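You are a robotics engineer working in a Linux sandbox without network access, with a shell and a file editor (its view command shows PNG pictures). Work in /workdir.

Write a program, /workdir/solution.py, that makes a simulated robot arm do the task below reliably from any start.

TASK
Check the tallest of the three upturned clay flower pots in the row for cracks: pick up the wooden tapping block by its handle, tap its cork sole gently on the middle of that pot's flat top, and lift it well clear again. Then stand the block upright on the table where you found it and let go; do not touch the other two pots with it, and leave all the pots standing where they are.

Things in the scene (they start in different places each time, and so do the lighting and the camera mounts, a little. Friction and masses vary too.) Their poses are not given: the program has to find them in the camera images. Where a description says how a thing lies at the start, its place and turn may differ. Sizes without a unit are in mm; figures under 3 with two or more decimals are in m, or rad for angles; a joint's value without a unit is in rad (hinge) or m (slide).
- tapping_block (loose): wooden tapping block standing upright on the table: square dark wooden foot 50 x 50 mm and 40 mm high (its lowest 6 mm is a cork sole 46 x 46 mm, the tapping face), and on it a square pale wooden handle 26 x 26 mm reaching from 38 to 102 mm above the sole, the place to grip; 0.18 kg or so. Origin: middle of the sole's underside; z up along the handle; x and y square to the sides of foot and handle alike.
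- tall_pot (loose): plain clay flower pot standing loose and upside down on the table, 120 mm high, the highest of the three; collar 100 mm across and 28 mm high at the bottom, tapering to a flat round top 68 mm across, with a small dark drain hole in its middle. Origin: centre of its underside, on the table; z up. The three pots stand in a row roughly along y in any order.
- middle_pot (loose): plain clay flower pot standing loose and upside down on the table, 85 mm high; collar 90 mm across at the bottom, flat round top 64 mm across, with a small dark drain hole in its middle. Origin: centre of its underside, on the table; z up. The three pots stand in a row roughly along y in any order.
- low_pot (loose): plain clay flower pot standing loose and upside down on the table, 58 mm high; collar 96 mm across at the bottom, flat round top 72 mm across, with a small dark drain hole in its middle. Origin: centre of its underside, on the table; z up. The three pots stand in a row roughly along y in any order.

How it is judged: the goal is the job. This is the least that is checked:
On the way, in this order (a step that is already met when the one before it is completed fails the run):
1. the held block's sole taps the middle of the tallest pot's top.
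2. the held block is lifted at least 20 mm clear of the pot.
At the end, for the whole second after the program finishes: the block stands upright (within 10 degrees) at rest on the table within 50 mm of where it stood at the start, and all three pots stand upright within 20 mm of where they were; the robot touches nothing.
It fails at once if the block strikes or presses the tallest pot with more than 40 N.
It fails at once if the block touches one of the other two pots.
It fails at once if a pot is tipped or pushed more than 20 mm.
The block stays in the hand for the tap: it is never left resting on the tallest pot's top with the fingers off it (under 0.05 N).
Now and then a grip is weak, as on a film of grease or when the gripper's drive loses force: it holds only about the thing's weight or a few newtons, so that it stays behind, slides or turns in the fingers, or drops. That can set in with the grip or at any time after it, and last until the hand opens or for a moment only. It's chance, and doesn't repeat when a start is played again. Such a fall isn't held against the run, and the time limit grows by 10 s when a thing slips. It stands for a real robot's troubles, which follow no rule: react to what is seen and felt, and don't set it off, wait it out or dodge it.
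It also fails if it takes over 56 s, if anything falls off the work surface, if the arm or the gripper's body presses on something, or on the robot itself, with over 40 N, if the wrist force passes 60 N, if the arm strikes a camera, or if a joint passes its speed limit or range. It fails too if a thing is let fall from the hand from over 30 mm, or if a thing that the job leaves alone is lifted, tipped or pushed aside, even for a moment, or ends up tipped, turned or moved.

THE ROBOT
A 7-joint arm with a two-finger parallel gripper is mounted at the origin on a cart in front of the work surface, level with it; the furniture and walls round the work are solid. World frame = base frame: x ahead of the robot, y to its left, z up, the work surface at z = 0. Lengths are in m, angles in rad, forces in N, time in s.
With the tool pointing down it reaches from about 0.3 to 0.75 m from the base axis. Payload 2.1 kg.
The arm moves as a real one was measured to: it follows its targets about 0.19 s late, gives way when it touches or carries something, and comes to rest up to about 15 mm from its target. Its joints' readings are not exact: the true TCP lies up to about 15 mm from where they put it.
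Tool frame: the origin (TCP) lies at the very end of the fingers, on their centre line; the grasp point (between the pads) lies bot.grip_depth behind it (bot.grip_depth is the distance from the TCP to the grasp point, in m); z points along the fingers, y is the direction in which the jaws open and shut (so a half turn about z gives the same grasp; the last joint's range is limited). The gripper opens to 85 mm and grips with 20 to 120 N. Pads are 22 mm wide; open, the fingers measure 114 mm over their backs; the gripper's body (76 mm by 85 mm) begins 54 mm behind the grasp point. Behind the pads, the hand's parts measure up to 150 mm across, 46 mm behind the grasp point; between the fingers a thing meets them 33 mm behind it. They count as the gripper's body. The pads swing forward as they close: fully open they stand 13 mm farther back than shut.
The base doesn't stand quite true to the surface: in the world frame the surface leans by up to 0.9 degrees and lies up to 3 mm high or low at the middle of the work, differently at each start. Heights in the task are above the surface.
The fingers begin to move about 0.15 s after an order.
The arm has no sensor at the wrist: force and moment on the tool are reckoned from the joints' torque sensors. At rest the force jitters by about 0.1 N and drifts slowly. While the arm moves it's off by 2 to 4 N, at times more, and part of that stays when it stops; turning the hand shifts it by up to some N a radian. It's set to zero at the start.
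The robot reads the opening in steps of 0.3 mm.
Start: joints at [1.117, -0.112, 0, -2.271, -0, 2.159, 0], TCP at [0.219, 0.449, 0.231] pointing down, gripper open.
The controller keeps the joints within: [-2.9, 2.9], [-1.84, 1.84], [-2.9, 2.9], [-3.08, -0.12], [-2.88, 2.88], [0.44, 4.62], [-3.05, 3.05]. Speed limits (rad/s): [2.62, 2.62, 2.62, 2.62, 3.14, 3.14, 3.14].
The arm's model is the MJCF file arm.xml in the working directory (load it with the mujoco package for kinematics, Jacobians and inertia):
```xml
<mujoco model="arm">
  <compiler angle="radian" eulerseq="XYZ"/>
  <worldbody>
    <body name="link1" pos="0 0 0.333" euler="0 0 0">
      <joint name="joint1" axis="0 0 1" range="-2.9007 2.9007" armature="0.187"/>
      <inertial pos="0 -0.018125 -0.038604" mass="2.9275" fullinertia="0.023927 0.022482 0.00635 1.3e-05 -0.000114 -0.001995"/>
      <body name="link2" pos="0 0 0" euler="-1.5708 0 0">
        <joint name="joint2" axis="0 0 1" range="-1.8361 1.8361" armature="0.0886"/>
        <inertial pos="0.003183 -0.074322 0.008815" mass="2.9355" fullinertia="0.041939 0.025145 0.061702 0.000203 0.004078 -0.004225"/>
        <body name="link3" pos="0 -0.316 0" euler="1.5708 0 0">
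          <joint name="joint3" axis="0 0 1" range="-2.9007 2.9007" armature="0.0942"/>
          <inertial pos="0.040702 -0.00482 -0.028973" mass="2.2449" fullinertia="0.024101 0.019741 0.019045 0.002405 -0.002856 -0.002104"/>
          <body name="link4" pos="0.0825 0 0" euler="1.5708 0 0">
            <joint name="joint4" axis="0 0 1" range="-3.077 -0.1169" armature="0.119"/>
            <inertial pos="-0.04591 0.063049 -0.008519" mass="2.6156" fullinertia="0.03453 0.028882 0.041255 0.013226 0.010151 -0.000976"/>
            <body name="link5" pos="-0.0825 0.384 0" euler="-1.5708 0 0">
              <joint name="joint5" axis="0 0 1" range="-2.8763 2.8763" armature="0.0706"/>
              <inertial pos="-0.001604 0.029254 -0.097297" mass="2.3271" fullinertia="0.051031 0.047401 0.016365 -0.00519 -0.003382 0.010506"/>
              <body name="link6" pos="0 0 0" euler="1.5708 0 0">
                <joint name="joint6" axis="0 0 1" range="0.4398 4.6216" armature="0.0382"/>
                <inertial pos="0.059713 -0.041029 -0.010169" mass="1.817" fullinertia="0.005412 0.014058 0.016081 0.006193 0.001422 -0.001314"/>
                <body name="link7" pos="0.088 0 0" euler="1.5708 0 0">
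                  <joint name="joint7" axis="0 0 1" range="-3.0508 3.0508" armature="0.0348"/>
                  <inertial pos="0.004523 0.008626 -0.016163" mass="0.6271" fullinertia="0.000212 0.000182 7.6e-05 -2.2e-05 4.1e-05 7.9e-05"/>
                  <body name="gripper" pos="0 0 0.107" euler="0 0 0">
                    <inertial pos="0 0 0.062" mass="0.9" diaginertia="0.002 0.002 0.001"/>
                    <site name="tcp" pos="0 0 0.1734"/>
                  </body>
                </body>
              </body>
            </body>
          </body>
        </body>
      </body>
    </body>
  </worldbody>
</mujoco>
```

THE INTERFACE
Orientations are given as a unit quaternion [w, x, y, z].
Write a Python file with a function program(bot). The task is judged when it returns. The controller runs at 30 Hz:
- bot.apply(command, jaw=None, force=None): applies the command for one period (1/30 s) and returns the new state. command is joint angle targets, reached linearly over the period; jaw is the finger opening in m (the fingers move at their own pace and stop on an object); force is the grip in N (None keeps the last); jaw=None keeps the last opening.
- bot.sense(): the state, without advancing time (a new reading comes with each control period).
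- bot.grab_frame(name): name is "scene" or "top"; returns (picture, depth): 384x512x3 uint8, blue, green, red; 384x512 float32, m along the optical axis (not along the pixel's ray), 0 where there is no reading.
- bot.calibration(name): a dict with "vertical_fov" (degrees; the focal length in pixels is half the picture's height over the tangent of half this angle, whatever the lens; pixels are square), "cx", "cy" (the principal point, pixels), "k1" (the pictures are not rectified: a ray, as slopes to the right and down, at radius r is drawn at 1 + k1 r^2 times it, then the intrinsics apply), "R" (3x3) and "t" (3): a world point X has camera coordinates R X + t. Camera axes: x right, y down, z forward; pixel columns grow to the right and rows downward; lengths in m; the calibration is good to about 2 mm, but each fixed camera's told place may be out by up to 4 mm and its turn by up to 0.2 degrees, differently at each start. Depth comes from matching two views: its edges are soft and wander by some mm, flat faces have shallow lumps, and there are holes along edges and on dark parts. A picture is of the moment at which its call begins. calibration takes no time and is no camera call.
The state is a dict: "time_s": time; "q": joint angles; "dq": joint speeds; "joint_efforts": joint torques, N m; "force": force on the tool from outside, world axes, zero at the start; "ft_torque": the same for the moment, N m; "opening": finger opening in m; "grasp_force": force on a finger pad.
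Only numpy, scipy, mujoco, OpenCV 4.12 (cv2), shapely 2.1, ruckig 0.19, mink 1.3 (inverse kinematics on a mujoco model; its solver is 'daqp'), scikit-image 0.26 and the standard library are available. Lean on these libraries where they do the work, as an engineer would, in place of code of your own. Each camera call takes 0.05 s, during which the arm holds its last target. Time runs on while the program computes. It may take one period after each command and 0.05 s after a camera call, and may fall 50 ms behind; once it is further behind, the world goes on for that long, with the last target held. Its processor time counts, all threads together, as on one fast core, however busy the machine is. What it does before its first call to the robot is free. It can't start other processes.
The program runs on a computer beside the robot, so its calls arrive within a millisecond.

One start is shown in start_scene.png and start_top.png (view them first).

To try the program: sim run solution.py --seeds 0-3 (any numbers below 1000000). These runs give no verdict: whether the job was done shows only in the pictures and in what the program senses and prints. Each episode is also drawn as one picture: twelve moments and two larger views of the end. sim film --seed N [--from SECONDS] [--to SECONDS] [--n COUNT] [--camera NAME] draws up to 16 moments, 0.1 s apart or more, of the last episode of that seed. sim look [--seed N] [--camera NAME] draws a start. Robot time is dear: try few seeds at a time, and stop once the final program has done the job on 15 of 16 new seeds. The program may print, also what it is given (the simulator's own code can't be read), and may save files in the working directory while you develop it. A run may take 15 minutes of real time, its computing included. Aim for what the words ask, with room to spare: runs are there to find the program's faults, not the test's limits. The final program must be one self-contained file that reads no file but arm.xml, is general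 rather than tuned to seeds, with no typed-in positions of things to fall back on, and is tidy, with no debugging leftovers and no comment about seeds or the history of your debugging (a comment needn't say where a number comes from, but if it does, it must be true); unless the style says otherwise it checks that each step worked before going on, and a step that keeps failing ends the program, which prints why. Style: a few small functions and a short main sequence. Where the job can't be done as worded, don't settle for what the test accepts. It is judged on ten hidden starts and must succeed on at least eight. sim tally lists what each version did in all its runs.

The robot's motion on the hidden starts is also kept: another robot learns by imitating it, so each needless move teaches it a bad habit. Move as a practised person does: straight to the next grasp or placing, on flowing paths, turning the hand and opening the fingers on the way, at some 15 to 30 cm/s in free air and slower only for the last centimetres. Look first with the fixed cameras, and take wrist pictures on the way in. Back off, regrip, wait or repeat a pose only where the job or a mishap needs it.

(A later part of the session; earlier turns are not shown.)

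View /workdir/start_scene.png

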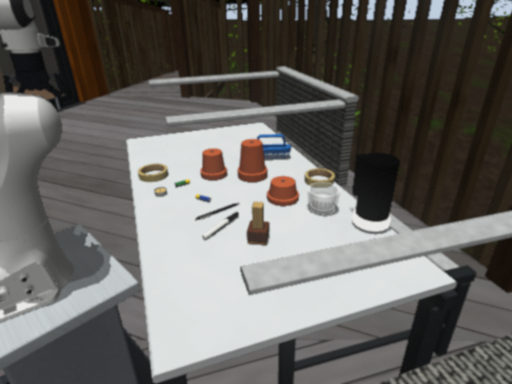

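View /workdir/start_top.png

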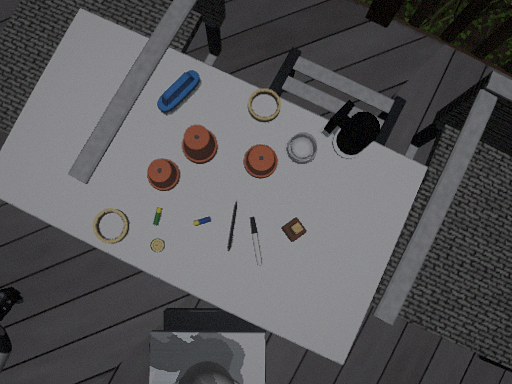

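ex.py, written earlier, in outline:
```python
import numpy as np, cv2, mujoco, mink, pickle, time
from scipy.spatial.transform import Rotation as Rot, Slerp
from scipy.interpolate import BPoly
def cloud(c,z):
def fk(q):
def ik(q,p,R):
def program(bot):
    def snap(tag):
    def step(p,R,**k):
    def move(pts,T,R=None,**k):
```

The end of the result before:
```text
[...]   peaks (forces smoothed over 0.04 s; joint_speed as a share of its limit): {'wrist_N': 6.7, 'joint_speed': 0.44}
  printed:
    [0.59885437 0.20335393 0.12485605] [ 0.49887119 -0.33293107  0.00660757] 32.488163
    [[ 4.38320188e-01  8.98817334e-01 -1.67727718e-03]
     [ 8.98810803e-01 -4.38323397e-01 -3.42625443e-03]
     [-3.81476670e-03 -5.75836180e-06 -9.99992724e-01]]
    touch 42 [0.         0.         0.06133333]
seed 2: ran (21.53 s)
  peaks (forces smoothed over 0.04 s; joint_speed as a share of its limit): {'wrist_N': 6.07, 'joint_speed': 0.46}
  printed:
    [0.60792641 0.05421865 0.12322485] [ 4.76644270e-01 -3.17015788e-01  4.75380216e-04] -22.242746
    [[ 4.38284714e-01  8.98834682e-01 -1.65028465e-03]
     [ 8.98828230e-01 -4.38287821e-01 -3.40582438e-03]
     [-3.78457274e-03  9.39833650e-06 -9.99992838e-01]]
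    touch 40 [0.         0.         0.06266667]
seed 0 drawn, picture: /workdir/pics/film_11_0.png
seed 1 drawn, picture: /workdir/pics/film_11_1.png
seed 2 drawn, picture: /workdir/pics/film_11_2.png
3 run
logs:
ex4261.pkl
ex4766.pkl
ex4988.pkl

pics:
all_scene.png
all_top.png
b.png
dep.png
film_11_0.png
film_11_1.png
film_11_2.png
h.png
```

View /workdir/pics/film_11_0.png

```bash
cd /workdir; cat > v4.py <<'E'
import pickle,glob,cv2,numpy as np
np.set_printoptions(precision=1,suppress=True,linewidth=200)
def proj(c,X):
    p=c['R']@X+c['t'];r=p[:2]/p[2];f=192/np.tan(np.radians(c['vertical_fov'])/2);return r*(1+c['k1']*r@r if 0 else 1+c['k1']*(r@r))*f+[c['cx'],c['cy']]
from ex import fk
rows=[];rows2=[]
for j,f in enumerate(sorted(glob.glob('logs/ex*'))):
    L=pickle.load(open(f,'rb'))
    if j<2:
      for s,q,p,a in L['s'][::7]: print('%.2f'%s['time_s'],p*1e3,(a-p)*1e3,(s['q']-q)*1e3,s['force'],'%.1f %.1f'%(s['opening']*1e3,s['grasp_force']))
    r=[];r2=[]
    for tag,n,s,(im,z) in L['f']:
        if tag in('start','end'):continue
        p=fk(s['q'])[0];u,v=proj(L['cal'][n],p);U,V=int(u),int(v)
        c=cv2.resize(im[V-45:V+45,U-35:U+35],None,fx=4,fy=4,interpolation=cv2.INTER_CUBIC);cv2.circle(c,(int((u-U+35.5)*4),int((v-V+45.5)*4)),2,(0,255,0),-1)
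        (r if n=='scene' else r2).append(c)
    rows.append(np.hstack(r));rows2.append(np.hstack(r2))
cv2.imwrite('pics/b.png',np.vstack(rows));cv2.imwrite('pics/h.png',np.vstack(rows2))
E
python3 v4.py
```

View /workdir/pics/b.png

View /workdir/pics/h.png

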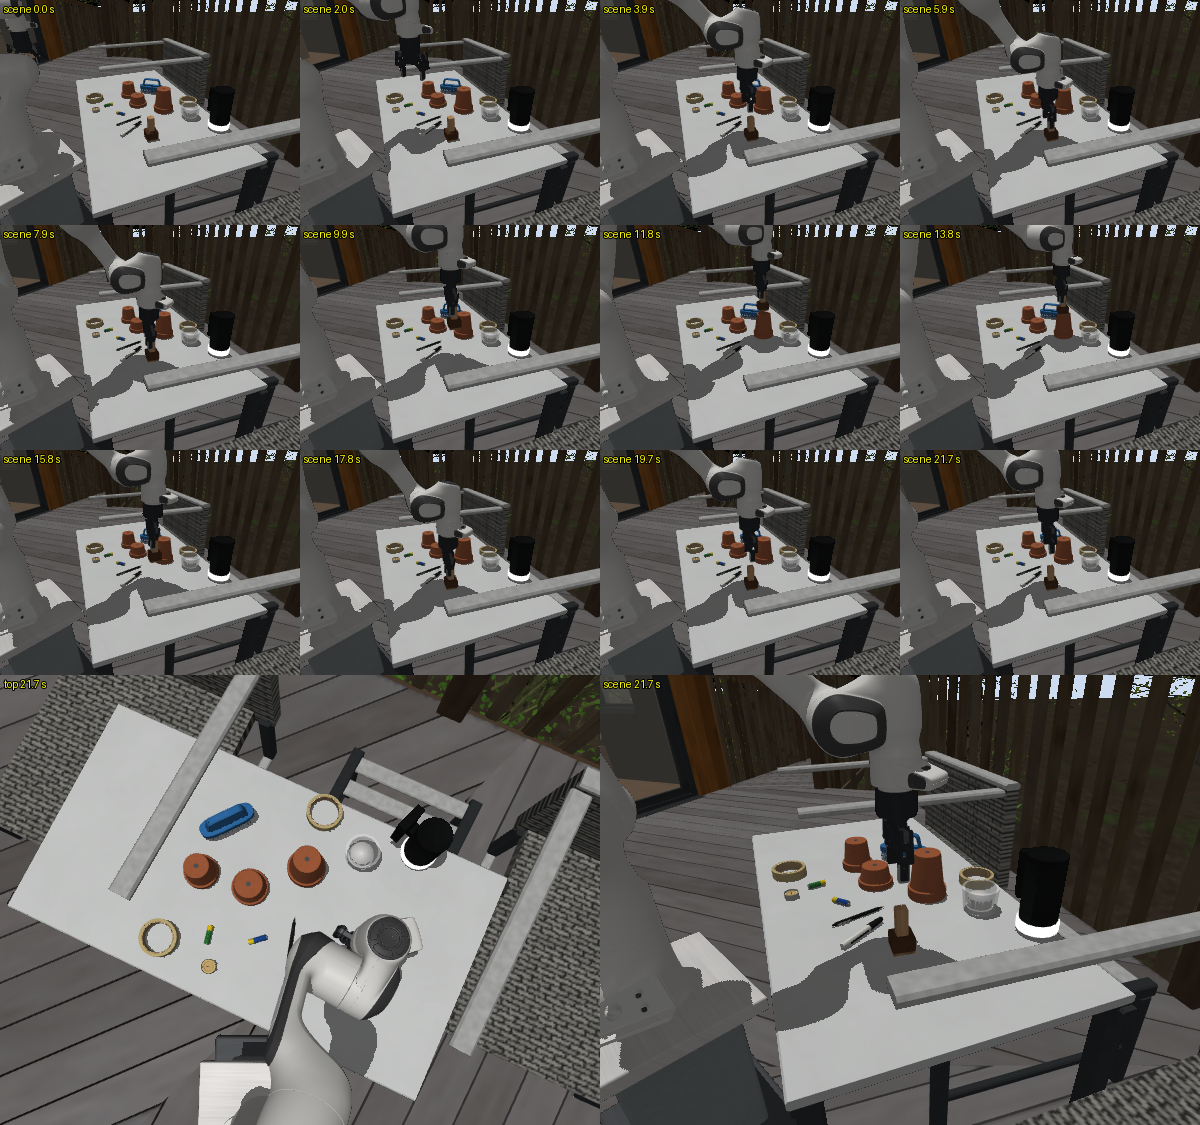

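```text
0.13 [218.9 448.8 229.6] [ 0. -0. -0.] [-0.   0.1 -0.  -0.  -0.1 -0.1  0. ] [ 0.  -0.1  0. ] 85.4 0.0
0.37 [221.1 442.6 229.9] [-2.4  5.8 -1.1] [ 5.3 14.7  4.1 13.8  0.6 -1.   2.8] [-0.4 -0.8  0.1] 85.4 0.0
0.60 [231.7 412.3 231.3] [-10.1  30.2  -6.1] [31.3 79.3 15.6 72.4  5.2 -2.9 17.4] [-0.6  0.8 -1.2] 85.4 0.0
0.83 [253.6 349.  234. ] [-16.6  62.6 -11. ] [ 71.8 161.5  30.4 137.5  22.5   4.3  43.9] [-1.3  2.1  0.9] 85.4 0.0
1.07 [285.1 255.9 237.1] [-16.8  87.9 -10.2] [128.4 201.7  44.1 152.3  43.5  31.   68.3] [-0.2  0.9 -0.3] 85.4 0.0
1.30 [321.3 145.4 238.7] [-15.3  95.7  -6.4] [188.6 159.   50.4 103.8  54.8  34.9  95.5] [-0.2  1.1 -0.2] 85.4 0.0
1.53 [356.   34.2 237. ] [-15.5  89.8  -1.2] [211.7  30.8  37.2  15.7  35.1   5.8  99.8] [-0.6 -0.2 -0.5] 85.4 0.0
1.77 [384.6 -63.2 230.5] [-22.9  76.7   4.2] [ 190.6 -100.6    2.8  -63.5   -7.9  -40.7   66.6] [ 1.6 -0.8 -1.6] 85.4 0.0
2.00 [ 404.7 -137.6  218.7] [-25.7  58.2  12.4] [ 164.4 -164.8  -41.1 -101.9  -60.5  -50.8   21.5] [ 0.8 -0.9 -1.4] 85.4 0.0
2.23 [ 416.7 -187.1  202.5] [-21.   38.   15.9] [ 144.7 -140.3  -78.6  -85.9  -63.8  -43.4  -39. ] [ 1.2 -1.8 -0.4] 85.4 0.0
2.47 [ 422.8 -215.3  184.4] [-15.2  21.5  14.8] [108.8 -91.9 -77.1 -52.2 -42.5 -40.8 -88.9] [ 2.8 -2.5 -0.3] 85.4 0.0
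2.70 [ 425.2 -228.4  167.1] [-11.2  10.6  11.9] [ 77.3 -56.7 -63.6 -26.2 -30.2 -39.8 -93.3] [ 2.1 -3.5 -1.4] 85.4 0.0
2.93 [ 426.  -233.1  153.3] [-9.3  4.8  8.4] [ 54.4 -35.8 -49.8 -13.7 -24.1 -35.3 -76. ] [ 3.8 -2.8 -0.5] 85.4 0.0
3.17 [ 426.1 -234.2  144.7] [-8.1  2.4  4.4] [ 40.3 -21.5 -39.1  -8.7 -21.3 -28.1 -48.7] [ 3.3 -4.3 -1.2] 85.4 0.0
3.40 [ 426.2 -234.3  141.2] [-7.1  1.5  0.8] [ 32.6 -10.4 -32.   -6.1 -20.2 -20.6 -22. ] [ 1.6 -4.  -0.1] 85.4 0.0
3.63 [ 426.2 -234.3  140.7] [-6.7  1.3 -1.3] [ 28.3  -5.  -27.8  -5.9 -19.6 -16.   -5.9] [ 1.4 -3.9 -0.9] 85.4 0.0
3.87 [ 426.2 -234.3  140.7] [-6.7  1.2 -1.5] [ 25.8  -4.6 -25.3  -5.9 -19.3 -15.5  -2.6] [ 1.4 -3.8 -0.8] 85.4 0.0
4.10 [ 426.2 -234.3  140.7] [-6.7  1.2 -1.5] [ 24.3  -4.6 -23.9  -5.9 -19.3 -15.5  -2.2] [ 1.3 -3.7 -0.7] 85.4 0.0
4.43 [ 426.2 -234.3  139.3] [-6.7  1.2 -0. ] [ 23.1  -7.4 -22.7  -4.9 -19.2 -19.2  -2.1] [ 1.4 -3.6 -0.8] 85.4 0.0
4.67 [ 426.2 -234.3  121.6] [-5.7  0.7 15.8] [ 23.  -37.5 -22.5   6.7 -19.3 -58.5  -2. ] [ 1.  -3.6 -0.5] 85.4 0.0
4.90 [ 426.2 -234.3   90.9] [-3.8 -0.3 28.4] [ 22.7 -64.8 -22.3  11.6 -19.1 -86.4  -2. ] [ 2.3 -3.8 -0.2] 85.4 0.0
5.13 [ 426.2 -234.3   70.3] [-4.7  0.2 16.6] [ 22.4 -42.8 -22.2   2.6 -18.9 -59.   -1.7] [ 2.3 -4.3 -0.8] 85.4 0.0
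5.37 [ 426.2 -234.3   67.7] [-5.3  0.5 -1.2] [ 22.2   0.3 -22.1   1.9 -18.7 -21.   -1.5] [ 2.3 -3.4 -0.8] 85.4 0.0
5.60 [ 426.2 -234.3   67.7] [-5.2  0.4 -3.2] [ 22.2   5.3 -22.    2.  -18.6 -15.8  -1.3] [ 2.4 -4.4 -0.4] 85.4 0.0
5.83 [ 426.2 -234.3   67.7] [-5.1  0.4 -3.2] [ 22.2   5.4 -22.    2.  -18.6 -15.5  -1.2] [ 2.5 -4.4 -0.4] 85.4 0.0
6.17 [ 426.2 -234.3   67.7] [-5.1  0.4 -3.2] [ 22.1   5.3 -22.    1.9 -18.6 -15.5  -1.2] [ 2.6 -4.4 -0.5] 84.0 0.0
6.40 [ 426.2 -234.3   67.7] [-5.1  0.4 -3.2] [ 22.1   5.4 -22.    1.9 -18.6 -15.4  -1.2] [ 2.7 -4.4 -0.4] 51.6 0.0
6.63 [ 426.2 -234.3   67.7] [-4.9 -0.1 -2.8] [ 21.1   4.8 -21.7   2.3 -18.1 -15.2  -1.2] [ 2.1 -3.8 -2.2] 25.4 58.8
6.87 [ 426.2 -234.3   67.7] [-5.  0. -3.] [ 21.    5.2 -21.6   2.2 -18.  -15.2  -1.3] [ 2.1 -3.6 -1.3] 25.4 59.0
7.10 [ 426.2 -234.3   67.7] [-4.9 -0.  -2.9] [ 21.    5.2 -21.6   2.3 -18.1 -15.2  -1.3] [ 2.  -3.6 -1.3] 25.4 59.0
7.43 [ 426.2 -234.3   69.4] [-5.  -0.  -4.7] [ 21.    9.3 -21.6   2.  -18.  -10.9  -1.2] [ 2.1 -3.7 -1.3] 25.4 59.0
7.67 [ 426.2 -234.3   90.8] [ -4.7  -0.1 -25.7] [ 21.1  58.8 -21.6  -2.8 -18.   44.2  -1.2] [ 2.4 -3.2 -2.9] 25.4 58.9
7.90 [ 426.2 -234.3  127.8] [ -1.1  -1.8 -47.1] [ 21.  106.6 -21.  -12.6 -18.1 110.6  -1.2] [ 3.  -3.5 -3.4] 25.4 58.8
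8.13 [ 426.2 -234.3  152.6] [  1.5  -3.2 -32.7] [ 21.1  73.4 -21.   -9.5 -18.   79.1  -1.3] [ 2.5 -4.2 -2.1] 25.4 58.8
8.37 [ 426.2 -234.3  155.7] [ 0.9 -2.9 -9.8] [ 21.   21.3 -20.8  -5.3 -18.   31.1  -1.3] [ 2.5 -4.9 -1.4] 25.4 58.8
8.60 [ 426.2 -234.3  155.7] [ 0.3 -2.5 -7.6] [ 21.1  15.7 -20.7  -5.3 -18.   24.7  -1.2] [ 2.4 -4.2 -2.2] 25.4 58.8
8.93 [ 426.2 -234.3  155.8] [ 0.2 -2.4 -7.7] [ 21.   15.7 -20.6  -5.3 -18.   24.3  -1.2] [ 2.3 -4.2 -2.2] 25.4 58.8
9.17 [ 426.3 -234.2  160.1] [ -0.   -2.5 -12. ] [ 20.9  23.2 -20.8  -9.4 -18.1  35.7  -1.5] [ 2.3 -4.2 -2.1] 25.4 58.8
9.40 [ 430.1 -231.9  178.3] [ -4.4  -4.2 -28.6] [ 16.4  45.5 -23.6 -30.7 -18.4  74.3  -9.1] [ 2.2 -4.2 -3.3] 25.4 58.8
9.63 [ 450.3 -219.4  207.2] [-19.  -14.4 -38.6] [ -8.2  32.3 -29.8 -72.1 -19.9  99.7 -38.5] [ 1.3 -4.5 -3.2] 25.4 58.8
9.87 [ 497.  -190.5  233.6] [-42.7 -29.9 -31.7] [ -49.3  -40.7  -30.6 -137.   -17.1   98.   -80.8] [ 1.3 -5.1 -3.2] 25.4 58.8
10.10 [ 558.9 -152.3  245.7] [-58.5 -32.8 -11. ] [ -66.9 -133.6  -17.7 -200.5   -7.8   82.7  -91.7] [ 2.4 -3.9  0.4] 25.4 58.8
10.33 [ 609.2 -121.3  241.6] [-48.8 -21.6   4. ] [ -56.4 -146.     3.2 -190.8   -0.3   64.7  -64.4] [ 2.7 -3.5 -1.3] 25.4 58.8
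10.57 [ 632.8 -106.7  229.7] [-24.7  -6.3   4.3] [ -37.5  -84.5   20.7 -112.6   -1.5   41.4  -29. ] [ 3.7 -4.1 -1.5] 25.4 58.8
10.80 [ 638.  -103.5  220. ] [-7.9  1.8 -2.9] [-25.9 -25.3  28.2 -46.2  -6.3  24.9  -9.4] [ 2.8 -3.6 -1.9] 25.4 58.8
11.03 [ 638.3 -103.3  217.1] [-4.9  0.6 -8.2] [-20.8  -4.1  23.4 -27.1 -10.1  18.6  -5.9] [ 2.7 -3.7 -3.3] 25.4 58.8
11.27 [ 638.3 -103.3  217. ] [-4.8 -0.6 -8.6] [-18.6  -2.8  20.1 -26.  -12.4  18.5  -4.4] [ 1.4 -4.2 -3.3] 25.4 58.8
11.50 [ 638.3 -103.3  217. ] [-4.6 -0.7 -8.3] [-16.4  -2.9  18.2 -25.4 -13.7  18.5  -3.6] [ 1.4 -4.1 -3.5] 25.4 58.8
11.83 [ 638.3 -103.3  216.4] [-4.6 -0.9 -7.6] [-14.4  -3.5  16.2 -24.6 -14.5  17.   -3.1] [ 1.8 -4.  -3.5] 25.4 58.8
12.07 [ 638.3 -103.3  211.7] [-4.7 -1.  -3.4] [-14.5  -7.   16.4 -18.4 -14.9   6.6  -2.8] [ 2.2 -4.3 -3.6] 25.4 58.8
12.30 [ 638.3 -103.3  207. ] [-5.4 -0.9 -2.2] [-14.2  -5.8  16.  -12.3 -15.2  -3.6  -2.6] [ 1.6 -3.2 -2.6] 25.4 58.8
12.53 [ 638.3 -103.3  202.4] [-6.3 -0.8 -2.2] [-13.9  -3.1  15.8  -6.6 -15.3 -13.9  -2.6] [ 3.  -3.4 -2.3] 25.4 58.8
12.77 [ 638.3 -103.3  197.7] [-6.7 -0.8 -1.5] [-13.8  -1.3  15.6  -1.  -15.4 -22.3  -2.5] [ 3.2 -2.8 -2. ] 25.4 58.8
13.00 [ 638.3 -103.3  193. ] [-5.7 -0.9 -0.9] [-13.7   1.3  15.6   4.4 -15.5 -25.4  -2.4] [ 3.4 -4.2 -1.5] 25.4 58.8
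13.23 [ 638.3 -103.3  188.4] [-4.8 -1.  -0.7] [-13.6   3.9  15.4   8.9 -15.6 -27.2  -2.4] [ 2.8 -4.4 -1.7] 25.4 58.8
13.47 [ 638.3 -103.3  183.7] [-4.5 -1.1  3.7] [-13.7  -0.8  15.4  13.6 -15.5 -35.7  -2.4] [ 0.2 -4.6  2.3] 25.4 59.2
13.70 [ 638.3 -103.3  183. ] [-4.5 -1.1  4.3] [-13.7  -1.5  15.5  14.1 -15.5 -36.8  -2.4] [-0.4 -4.6  4. ] 25.4 59.3
14.03 [ 638.3 -103.3  183. ] [-4.5 -1.1  4.3] [-13.7  -1.5  15.5  14.1 -15.6 -36.8  -2.4] [-0.4 -4.5  4.1] 25.4 59.3
14.27 [ 638.2 -103.4  186.2] [-4.4 -1.   1.1] [-13.6   2.1  15.5  11.  -15.6 -30.1  -2.3] [-0.5 -4.6  4.1] 25.4 59.3
14.50 [ 636.2 -104.6  199.7] [ -2.4   0.1 -12.3] [-11.9  21.3  16.1   3.5 -15.8  -3.3   0.2] [ 0.9 -4.5  1. ] 25.4 59.3
14.73 [ 624.7 -111.7  221.5] [  9.6   5.3 -30.7] [ -1.1  67.4  16.8  21.1 -16.9  30.6  15. ] [ 2.  -3.9 -3.6] 25.4 58.9
14.97 [ 593.9 -130.8  239.6] [ 35.8  14.9 -28.1] [ 27.8 122.8  12.9 100.6 -18.7  21.   53.2] [ 2.9 -3.4 -2.3] 25.4 58.8
15.20 [ 544.1 -161.5  240.2] [55.3 22.6 -9.1] [ 51.8 149.5  15.  176.5 -18.4 -27.8  83.5] [ 3.9 -4.  -0.5] 25.4 58.9
15.43 [ 490.2 -194.8  216.5] [52.4 20.6 13.6] [  60.5  124.7   13.   200.3  -14.6 -100.4   91.3] [ 3.  -4.9 -2. ] 25.4 58.9
15.67 [ 450.3 -219.4  174.5] [36.3 12.2 27.9] [  55.6   56.4    0.8  156.   -13.1 -127.2   76.3] [ 2.4 -4.3 -2.4] 25.4 58.9
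15.90 [ 431.4 -231.1  129.7] [14.2  5.3 27.7] [  41.6   -8.4  -13.9   81.9  -17.  -116.5   51.1] [ 1.9 -3.9 -2.6] 25.4 58.9
16.13 [ 426.6 -234.1   98.2] [-2.4  2.3 19.8] [ 37.3 -39.  -30.9  20.2 -19.9 -81.1  31.8] [ 1.2 -4.1 -2.3] 25.4 58.9
16.37 [ 426.2 -234.3   86.5] [-6.2  1.8  4.1] [ 33.7 -13.4 -31.6   2.3 -19.2 -38.6  25.9] [ 0.8 -4.5 -2.3] 25.4 58.9
16.60 [ 426.2 -234.3   85.7] [-5.5  2.4 -5.2] [ 30.7   9.6 -27.    2.3 -17.8 -17.3  24.8] [ 3.3 -3.5 -2.8] 25.4 58.9
16.83 [ 426.2 -234.3   85.7] [-5.2  2.3 -5.4] [ 28.   10.1 -24.5   2.3 -16.9 -15.8  24.2] [ 2.7 -3.4 -2.9] 25.4 58.9
17.07 [ 426.2 -234.3   82.4] [-5.1  2.3 -2. ] [ 26.3   2.3 -23.    3.1 -16.4 -24.   23.8] [ 2.9 -3.5 -2.5] 25.4 58.9
17.30 [ 426.2 -234.3   77.7] [-4.5  2.   1.6] [ 25.3  -5.4 -22.1   4.2 -16.2 -30.7  23.7] [ 2.8 -3.9 -2.7] 25.4 58.9
17.53 [ 426.2 -234.3   73.1] [-4.2  1.9  1.5] [ 24.8  -4.8 -21.5   5.1 -15.9 -31.1  23.6] [ 1.8 -6.1 -3.6] 25.4 58.9
17.77 [ 426.2 -234.3   68.4] [-4.1  1.8  1.1] [ 24.4  -3.3 -21.2   5.8 -15.8 -30.8  23.4] [ 1.1 -3.8 -3.1] 25.4 58.9
18.00 [ 426.2 -234.3   63.7] [-4.   1.8  1.2] [ 24.3  -3.4 -20.9   6.  -15.8 -31.1  23.3] [ 2.5 -3.8 -1.5] 25.4 58.9
18.23 [ 426.2 -234.3   62.4] [-3.8  1.6  2.3] [ 23.9  -6.1 -20.8   5.9 -15.7 -32.4  23.3] [ 2.9 -3.9  0.4] 26.5 0.0
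18.47 [ 426.2 -234.3   62.4] [-3.   1.3  0.4] [ 24.   -0.7 -20.8   5.7 -15.6 -23.9  23.3] [ 3.3 -5.   0.4] 60.6 0.0
18.70 [ 426.2 -234.3   62.4] [-3.   1.2 -0.2] [ 24.    0.6 -20.8   5.8 -15.6 -22.7  23.3] [ 3.2 -4.7  0.5] 84.9 0.0
18.93 [ 426.2 -234.3   62.7] [-3.   1.2 -0.5] [ 24.    1.3 -20.7   5.8 -15.6 -21.9  23.3] [ 3.1 -4.7  0.5] 84.9 0.0
19.17 [ 426.2 -234.3   80.9] [ -2.9   1.2 -18.6] [ 24.   44.8 -20.7   2.8 -15.7  24.6  23.3] [ 3.2 -4.6  0.3] 84.9 0.0
19.40 [ 426.2 -234.3  126.1] [  0.6  -0.6 -50.9] [ 24.  117.1 -20.7 -12.1 -15.6 123.2  23.3] [ 2.  -4.6 -2.4] 84.9 0.0
19.63 [ 426.2 -234.3  165.9] [  3.9  -2.4 -43.9] [ 24.   96.4 -20.6 -15.4 -15.6 109.   23.3] [ 2.3 -3.5 -0.1] 84.9 0.0
19.87 [ 426.2 -234.3  175.7] [  3.7  -2.2 -11.2] [ 24.1  25.7 -20.3  -5.1 -15.6  39.1  23.3] [ 2.1 -4.  -0.3] 84.9 0.0
20.10 [ 426.2 -234.3  175.7] [ 2.5 -1.4 -3.4] [ 24.    6.9 -20.1  -4.7 -15.6  22.   23.3] [ 2.6 -3.2 -0.2] 84.9 0.0
0.13 [218.9 448.8 229.5] [-0. -0.  0.] [ 0.  -0.  -0.   0.   0.  -0.1  0. ] [-0.  -0.1 -0.1] 85.4 0.0
0.37 [221.7 441.6 229.8] [-3.   6.7 -1.1] [ 6.3 16.3  5.  15.8  0.8 -1.3  5. ] [ 0.4 -0.2 -0.1] 85.4 0.0
0.60 [235.1 406.6 230.9] [-12.8  34.6  -6.1] [36.9 87.4 19.4 81.   6.8 -4.5 30.3] [ 0.3  0.9 -0.3] 85.4 0.0
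0.83 [262.9 333.7 233. ] [-21.   71.  -10.6] [ 85.7 173.1  38.7 148.3  28.3   3.   65.7] [-2.   0.   0.3] 85.4 0.0
1.07 [302.7 227.  235.2] [-21.4  98.2  -9.2] [154.  200.5  56.8 149.8  52.8  30.2 103.6] [-1.3  0.5  0.3] 85.4 0.0
1.30 [348.2 101.3 235.9] [-20.9 105.5  -5.1] [215.2 113.6  62.5  70.6  57.2  23.7 139.7] [-0.5  0.   0.3] 85.4 0.0
1.53 [391.6 -24.1 233.3] [-24.5  98.7   0.3] [218.4 -56.8  37.5 -47.4  12.7 -13.  136. ] [ 0.5 -1.   0.3] 85.4 0.0
1.77 [ 426.9 -132.6  226.1] [-35.7  84.8   8.2] [ 191.8 -195.6  -15.7 -144.8  -58.1  -39.9   92.5] [-0.6 -1.2 -1.3] 85.4 0.0
2.00 [ 451.4 -214.2  213.8] [-33.2  64.3  16.7] [ 179.3 -209.4  -74.3 -163.4  -84.2  -23.7   23.3] [-0.7 -0.7  0.4] 85.4 0.0
2.23 [ 465.8 -267.6  197.4] [-24.4  42.5  17.5] [ 144.6 -148.7  -86.9 -124.6  -52.2  -16.7  -57.6] [-1.2  0.  -0.1] 85.4 0.0
2.47 [ 472.9 -297.4  179.1] [-17.1  23.8  14. ] [ 100.4  -89.5  -73.1  -74.5  -27.5  -22.1 -101. ] [-0.4 -1.5 -1.2] 85.4 0.0
2.70 [ 475.6 -311.   161.8] [-12.6  11.6  11.3] [ 67.7 -53.3 -56.9 -38.1 -18.6 -28.6 -99.8] [-0.3 -2.   1.5] 85.4 0.0
2.93 [ 476.5 -315.8  148. ] [-10.    5.5   8.1] [ 48.6 -32.8 -45.  -19.6 -14.9 -28.8 -79.4] [-0.9 -0.8 -1.2] 85.4 0.0
3.17 [ 476.6 -316.9  139.4] [-8.6  3.6  3.9] [ 38.9 -20.1 -37.6 -13.6 -10.9 -23.2 -52.5] [-0.7 -0.9  0.2] 85.4 0.0
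3.40 [ 476.6 -317.   135.9] [-7.6  3.3  0.2] [ 34.  -11.1 -33.1 -11.5  -7.1 -16.9 -27.4] [ 0.6 -1.   0.2] 85.4 0.0
3.63 [ 476.6 -317.   135.5] [-6.9  3.5 -1.7] [ 30.7  -7.1 -29.7 -11.2  -4.2 -13.1 -12.8] [-0.1 -1.8  1.3] 85.4 0.0
3.87 [ 476.6 -317.   135.5] [-6.7  3.7 -1.8] [ 27.7  -6.9 -26.8 -11.2  -2.3 -12.7 -10.1] [-0.6 -1.7  1.6] 85.4 0.0
4.10 [ 476.6 -317.   135.5] [-6.6  3.9 -1.7] [ 25.8  -7.  -24.9 -11.2  -1.3 -12.6  -9.9] [-0.2 -1.9  1.7] 85.4 0.0
4.43 [ 476.6 -317.   134.1] [-6.5  4.  -0.4] [ 24.1  -9.2 -23.2 -10.4  -0.6 -15.8 -10. ] [-0.  -1.7  2. ] 85.4 0.0
4.67 [ 476.6 -317.   116.4] [-5.7  3.6 15.4] [ 23.9 -34.5 -23.   -0.3  -0.3 -49.2 -10. ] [-0.4 -1.3  2.1] 85.4 0.0
4.90 [ 476.6 -317.    85.6] [-3.5  2.  27.9] [ 23.5 -54.3 -22.6   8.2  -0.1 -74.5 -10. ] [-0.6 -1.6  0.7] 85.4 0.0
5.13 [ 476.6 -317.    65.1] [-3.9  1.9 15.6] [ 23.2 -33.  -22.3   2.7   0.1 -51.1  -9.9] [-1.4 -1.5  0.1] 85.4 0.0
5.37 [ 476.6 -317.    62.5] [-4.5  2.2 -2.3] [ 23.2   2.7 -22.1   2.4   0.1 -19.4  -9.6] [-2.1 -0.3  0.4] 85.4 0.0
5.60 [ 476.6 -317.    62.5] [-4.2  2.1 -3.7] [ 23.2   6.  -21.9   2.4   0.2 -15.2  -9.5] [-2.2 -0.3  0.8] 85.4 0.0
5.83 [ 476.6 -317.    62.5] [-4.1  2.  -3.7] [ 23.2   6.  -21.9   2.4   0.2 -15.   -9.5] [-2.1 -0.5  1.1] 85.4 0.0
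6.17 [ 476.6 -317.    62.5] [-4.1  2.  -3.7] [ 23.1   6.  -21.8   2.4   0.3 -15.   -9.6] [-2.1 -0.4  1. ] 84.0 0.0
6.40 [ 476.6 -317.    62.5] [-4.1  2.  -3.7] [ 23.1   6.  -21.9   2.4   0.4 -14.9  -9.6] [-1.9 -0.6  1. ] 51.6 0.0
6.63 [ 476.6 -317.    62.5] [-4.   0.8 -3.1] [ 21.2   5.4 -21.7   2.8   0.4 -13.5  -9.6] [-2.5 -0.6 -1.6] 25.1 58.8
6.87 [ 476.6 -317.    62.5] [-3.9  1.  -3.3] [ 21.2   5.7 -21.4   2.7   0.4 -13.4  -9.6] [-1.7 -1.   0.3] 25.1 59.1
7.10 [ 476.6 -317.    62.5] [-4.   1.  -3.4] [ 21.2   5.7 -21.4   2.6   0.4 -13.4  -9.6] [-1.8 -1.   0.2] 25.1 59.1
7.43 [ 476.6 -317.    64.2] [-4.  1. -5.] [ 21.3   9.2 -21.4   2.6   0.4  -9.9  -9.6] [-1.8 -0.9  0.3] 25.1 59.1
7.67 [ 476.6 -317.    85.5] [ -3.8   1.  -26.1] [ 21.2  50.5 -21.3  -1.1   0.4  35.6  -9.6] [-1.5 -0.6 -2.7] 25.1 58.8
7.90 [ 476.6 -317.   122.5] [ -0.   -0.4 -48.3] [ 21.3  91.4 -20.2 -10.9   0.4  96.9  -9.5] [-1.6 -1.8 -4.2] 25.1 58.8
8.13 [ 476.6 -317.   147.4] [  2.3  -1.6 -33.6] [ 21.3  62.8 -20.1  -9.2   0.4  71.4  -9.6] [-1.5 -0.9 -2. ] 25.1 58.9
8.37 [ 476.6 -317.   150.5] [  1.8  -1.  -10.5] [ 21.3  18.5 -20.1  -5.9   0.4  29.9  -9.5] [-1.3 -0.9 -1.6] 25.1 58.9
8.60 [ 476.6 -317.   150.5] [ 1.2 -0.6 -8.6] [ 21.3  14.5 -20.1  -5.9   0.4  24.5  -9.6] [-0.2 -1.6 -3. ] 25.1 58.9
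8.93 [ 476.6 -317.   150.5] [ 1.2 -0.5 -8.6] [ 21.3  14.4 -20.1  -5.9   0.4  24.1  -9.6] [ 0.1 -1.7 -2.9] 25.1 58.9
9.17 [ 476.7 -316.8  154.8] [  1.   -0.8 -13. ] [ 21.   21.2 -20.3  -9.1   0.5  33.9 -10. ] [ 0.  -2.  -2.9] 25.1 58.9
9.40 [ 479.1 -310.1  173.1] [ -1.8  -6.6 -29.9] [ 12.9  50.1 -23.6 -16.4   1.3  66.  -22. ] [-1.1 -1.7 -3.7] 25.1 58.9
9.63 [ 491.6 -274.8  202.1] [-10.2 -33.4 -40.8] [-30.5  80.5 -29.8  -5.1   3.6  81.7 -70.8] [-1.  -1.9 -1.8] 25.1 58.9
9.87 [ 520.5 -193.   228.8] [-21.7 -73.4 -35.5] [ -93.    72.5  -44.    -2.5    4.6   72.3 -145.7] [-1.6 -3.4 -2.7] 25.1 58.9
10.10 [558.8 -84.7 241.3] [-25.5 -86.8 -20.2] [-127.9    4.6  -36.   -48.9    9.5   55.5 -178.2] [-0.6 -2.9 -2. ] 25.1 58.9
10.33 [589.9   3.2 237.6] [-24.1 -58.5  -3.5] [-111.5  -66.1    1.9  -97.9   20.1   41.5 -132.5] [-0.8  0.5 -2. ] 25.1 58.9
10.57 [604.6  44.7 225.8] [-17.7 -18.2   4.8] [-70.8 -67.3  35.9 -81.9  17.7  25.7 -58. ] [-1.  -0.2 -2.5] 25.1 58.9
10.80 [607.8  53.8 216.2] [-10.7   2.5  -1.3] [-43.3 -25.   44.9 -38.3   9.9   8.1 -16.5] [-0.7 -0.6 -1.7] 25.1 58.9
11.03 [607.9  54.2 213.3] [-8.4  1.5 -8.1] [-31.7  -2.3  33.4 -21.8   4.    1.5  -9.8] [-0.8 -2.5 -2.6] 25.1 58.9
11.27 [607.9  54.2 213.2] [-7.9 -0.6 -8.9] [-26.   -0.1  25.4 -20.2   0.5   1.4  -7.3] [-0.8 -1.  -1.5] 25.1 58.9
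11.50 [607.9  54.2 213.2] [-7.5 -0.5 -8.5] [-20.9  -0.   21.1 -19.1  -1.6   1.4  -5.9] [-1.2 -1.6 -1.5] 25.1 58.9
11.83 [607.9  54.2 212.6] [-7.4 -0.9 -7.8] [-16.3  -0.7  16.4 -18.2  -2.8  -0.1  -5.1] [-0.7 -1.5 -1.4] 25.1 58.9
12.07 [607.9  54.2 207.9] [-7.5 -1.1 -3.6] [-16.5  -4.9  16.6 -12.5  -3.5 -10.7  -4.7] [-0.3 -1.7 -1.5] 25.1 58.9
12.30 [607.9  54.2 203.2] [-7.9 -1.1 -2.3] [-15.8  -4.   15.9  -6.8  -3.9 -19.9  -4.4] [-0.3 -1.1 -1.8] 25.1 58.9
12.53 [607.9  54.2 198.6] [-6.9 -1.1 -2.4] [-15.2  -0.3  15.3  -1.5  -4.2 -22.8  -4.2] [-0.6 -1.5 -1.9] 25.1 58.9
12.77 [607.9  54.2 193.9] [-5.8 -1.  -2. ] [-14.9   2.7  15.1   3.8  -4.4 -25.2  -4.1] [-1.2 -1.6 -1.9] 25.1 58.9
13.00 [607.9  54.2 189.2] [-4.8 -0.9 -1.5] [-14.7   4.9  14.8   8.4  -4.4 -27.4  -4.1] [-1.3 -1.5 -1.9] 25.1 58.9
13.23 [607.9  54.2 185.9] [-4.4 -0.9 -1.4] [-14.6   5.4  14.7   9.3  -4.5 -27.3  -4. ] [-3.  -1.8  1.5] 25.1 59.3
13.47 [607.9  54.2 185.9] [-4.4 -0.8 -1.4] [-14.6   5.3  14.8   9.3  -4.5 -27.1  -4.1] [-2.9 -1.8  1.2] 25.1 59.3
13.80 [607.9  54.2 186.3] [-4.4 -0.9 -1.8] [-14.5   5.9  14.7   8.8  -4.6 -26.2  -4. ] [-2.8 -1.8  1.2] 25.1 59.3
14.03 [607.7  53.5 193. ] [-4.1 -0.2 -8.4] [-13.8  14.4  15.1   2.9  -4.7 -11.7  -2.9] [-2.7 -1.8  1.1] 25.1 59.3
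14.27 [604.7  45.1 209.7] [ -0.8   7.4 -24.5] [-4.3 42.3 17.8 -1.6 -5.7 22.  11.2] [-1.4 -1.1 -3. ] 25.1 59.0
14.50 [593.   12.  229.9] [ 13.   30.9 -32.8] [34.  80.8 18.7 25.3 -8.3 48.6 63. ] [-0.8 -0.4 -3.5] 25.1 58.9
14.73 [568.3 -57.8 240.1] [ 30.9  61.5 -19.8] [ 83.5 102.1  27.3  83.6  -9.9  16.6 124.6] [-0.   1.6 -2.2] 25.1 58.9
14.97 [ 534.9 -152.2  229. ] [38.5 73.1  1. ] [115.8  67.8  28.2  91.7 -10.6 -28.4 161.5] [ 0.   1.5 -0.5] 25.1 58.9
15.20 [ 504.1 -239.3  195.2] [26.5 60.2 21.5] [117.7  -4.7   5.3  58.4 -18.5 -84.9 149. ] [-0.7 -1.4 -2.6] 25.1 58.9
15.43 [ 485.1 -293.2  149.4] [ 7.5 33.8 34.2] [ 89.2 -65.8 -23.7  12.5 -28.9 -95.7  98.2] [-1.9 -2.2 -1.7] 25.1 58.9
15.67 [ 477.9 -313.4  108.6] [-5.2  9.9 28.8] [ 64.2 -62.7 -48.3  -0.8 -23.6 -80.6  45.9] [-1.  -1.6 -2. ] 25.1 58.9
15.90 [ 476.7 -316.9   85.7] [-7.7  1.3 10.4] [ 43.  -23.8 -42.4   1.3 -16.8 -48.8  24.4] [-1.5 -0.3 -1.9] 25.1 58.9
16.13 [ 476.6 -317.    80.5] [-6.1  2.4 -4.9] [ 35.9   7.7 -33.1   2.4 -10.1 -20.8  19.4] [-1.4 -0.9 -2.9] 25.1 58.9
16.37 [ 476.6 -317.    80.5] [-5.1  3.2 -7.2] [ 32.1  12.4 -28.6   2.5  -5.3 -14.9  16.2] [-0.2 -1.3 -2.3] 25.1 58.9
16.60 [ 476.6 -317.    79.8] [-4.8  3.3 -6.6] [ 29.1  11.2 -26.    2.6  -2.3 -15.7  14. ] [-0.4 -1.1 -2.3] 25.1 58.9
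16.83 [ 476.6 -317.    75.1] [-4.4  3.5 -1.9] [ 27.3   2.2 -24.2   3.5  -0.4 -24.7  12.8] [-0.5 -1.6 -2.5] 25.1 58.9
17.07 [ 476.6 -317.    70.5] [-3.9  3.4  0.4] [ 26.2  -1.9 -23.    4.3   0.8 -28.2  12. ] [-0.6 -1.5 -2.9] 25.1 58.9
17.30 [ 476.6 -317.    65.8] [-3.8  3.4 -0.2] [ 25.6  -0.3 -22.3   4.8   1.6 -27.8  11.5] [-1.  -1.2 -2.9] 25.1 58.9
17.53 [ 476.6 -317.    61.1] [-3.8  3.4 -0.4] [ 25.1   0.2 -21.9   5.2   2.1 -27.7  11.1] [-0.7 -0.8 -3.1] 25.1 58.9
17.77 [ 476.6 -317.    56.5] [-3.4  3.3  2.8] [ 25.1  -6.1 -21.8   5.3   2.4 -32.7  10.8] [-2.  -0.4  1.3] 25.1 59.3
18.00 [ 476.6 -317.    53.1] [-3.4  3.3  6. ] [ 24.9 -12.9 -21.6   5.    2.6 -39.   10.7] [-3.1  0.3  4.9] 25.1 59.5
18.23 [ 476.6 -317.    53.1] [-2.6  2.6  3. ] [ 24.7  -6.3 -21.5   4.4   2.8 -27.7  10.6] [-0.4 -0.3  1.2] 46.0 0.0
18.47 [ 476.6 -317.    53.1] [-2.9  2.8 -1.1] [ 24.5   1.8 -21.3   4.4   2.9 -20.7  10.5] [-1.6 -0.1  0.9] 79.2 0.0
18.70 [ 476.6 -317.    53.1] [-2.7  2.7 -1.1] [ 24.5   1.9 -21.3   4.4   3.  -20.2  10.5] [-1.5 -0.2  0.7] 84.9 0.0
18.93 [ 476.6 -317.    59.9] [-2.7  2.7 -7.9] [ 24.4  15.8 -21.3   4.2   3.1  -6.   10.4] [-1.5 -0.1  0.8] 84.9 0.0
19.17 [ 476.6 -317.    97.3] [ -0.7   1.5 -41.1] [ 24.5  81.3 -21.2  -2.5   3.1  73.9  10.4] [-1.9  0.5 -1.8] 84.9 0.0
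19.40 [ 476.6 -317.   145.8] [  3.8  -1.  -53.8] [ 24.5 101.2 -21.2 -13.9   3.1 115.2  10.4] [-1.6 -2.2 -1.2] 84.9 0.0
19.63 [ 476.6 -317.   169.5] [  5.1  -1.4 -24.1] [ 24.3  44.6 -21.2  -9.2   3.1  61.3  10.4] [-1.7 -0.9  0.8] 84.9 0.0
19.87 [ 476.6 -317.   170.5] [ 3.6 -0.3 -3. ] [ 24.1   4.7 -21.2  -5.4   3.1  23.   10.4] [-1.5 -0.9 -0.2] 84.9 0.0
20.10 [ 476.6 -317.   170.5] [ 3.1  0.1 -3.1] [ 24.1   4.5 -21.1  -5.5   3.1  20.6  10.3] [-1.  -0.8 -1.5] 84.9 0.0
```

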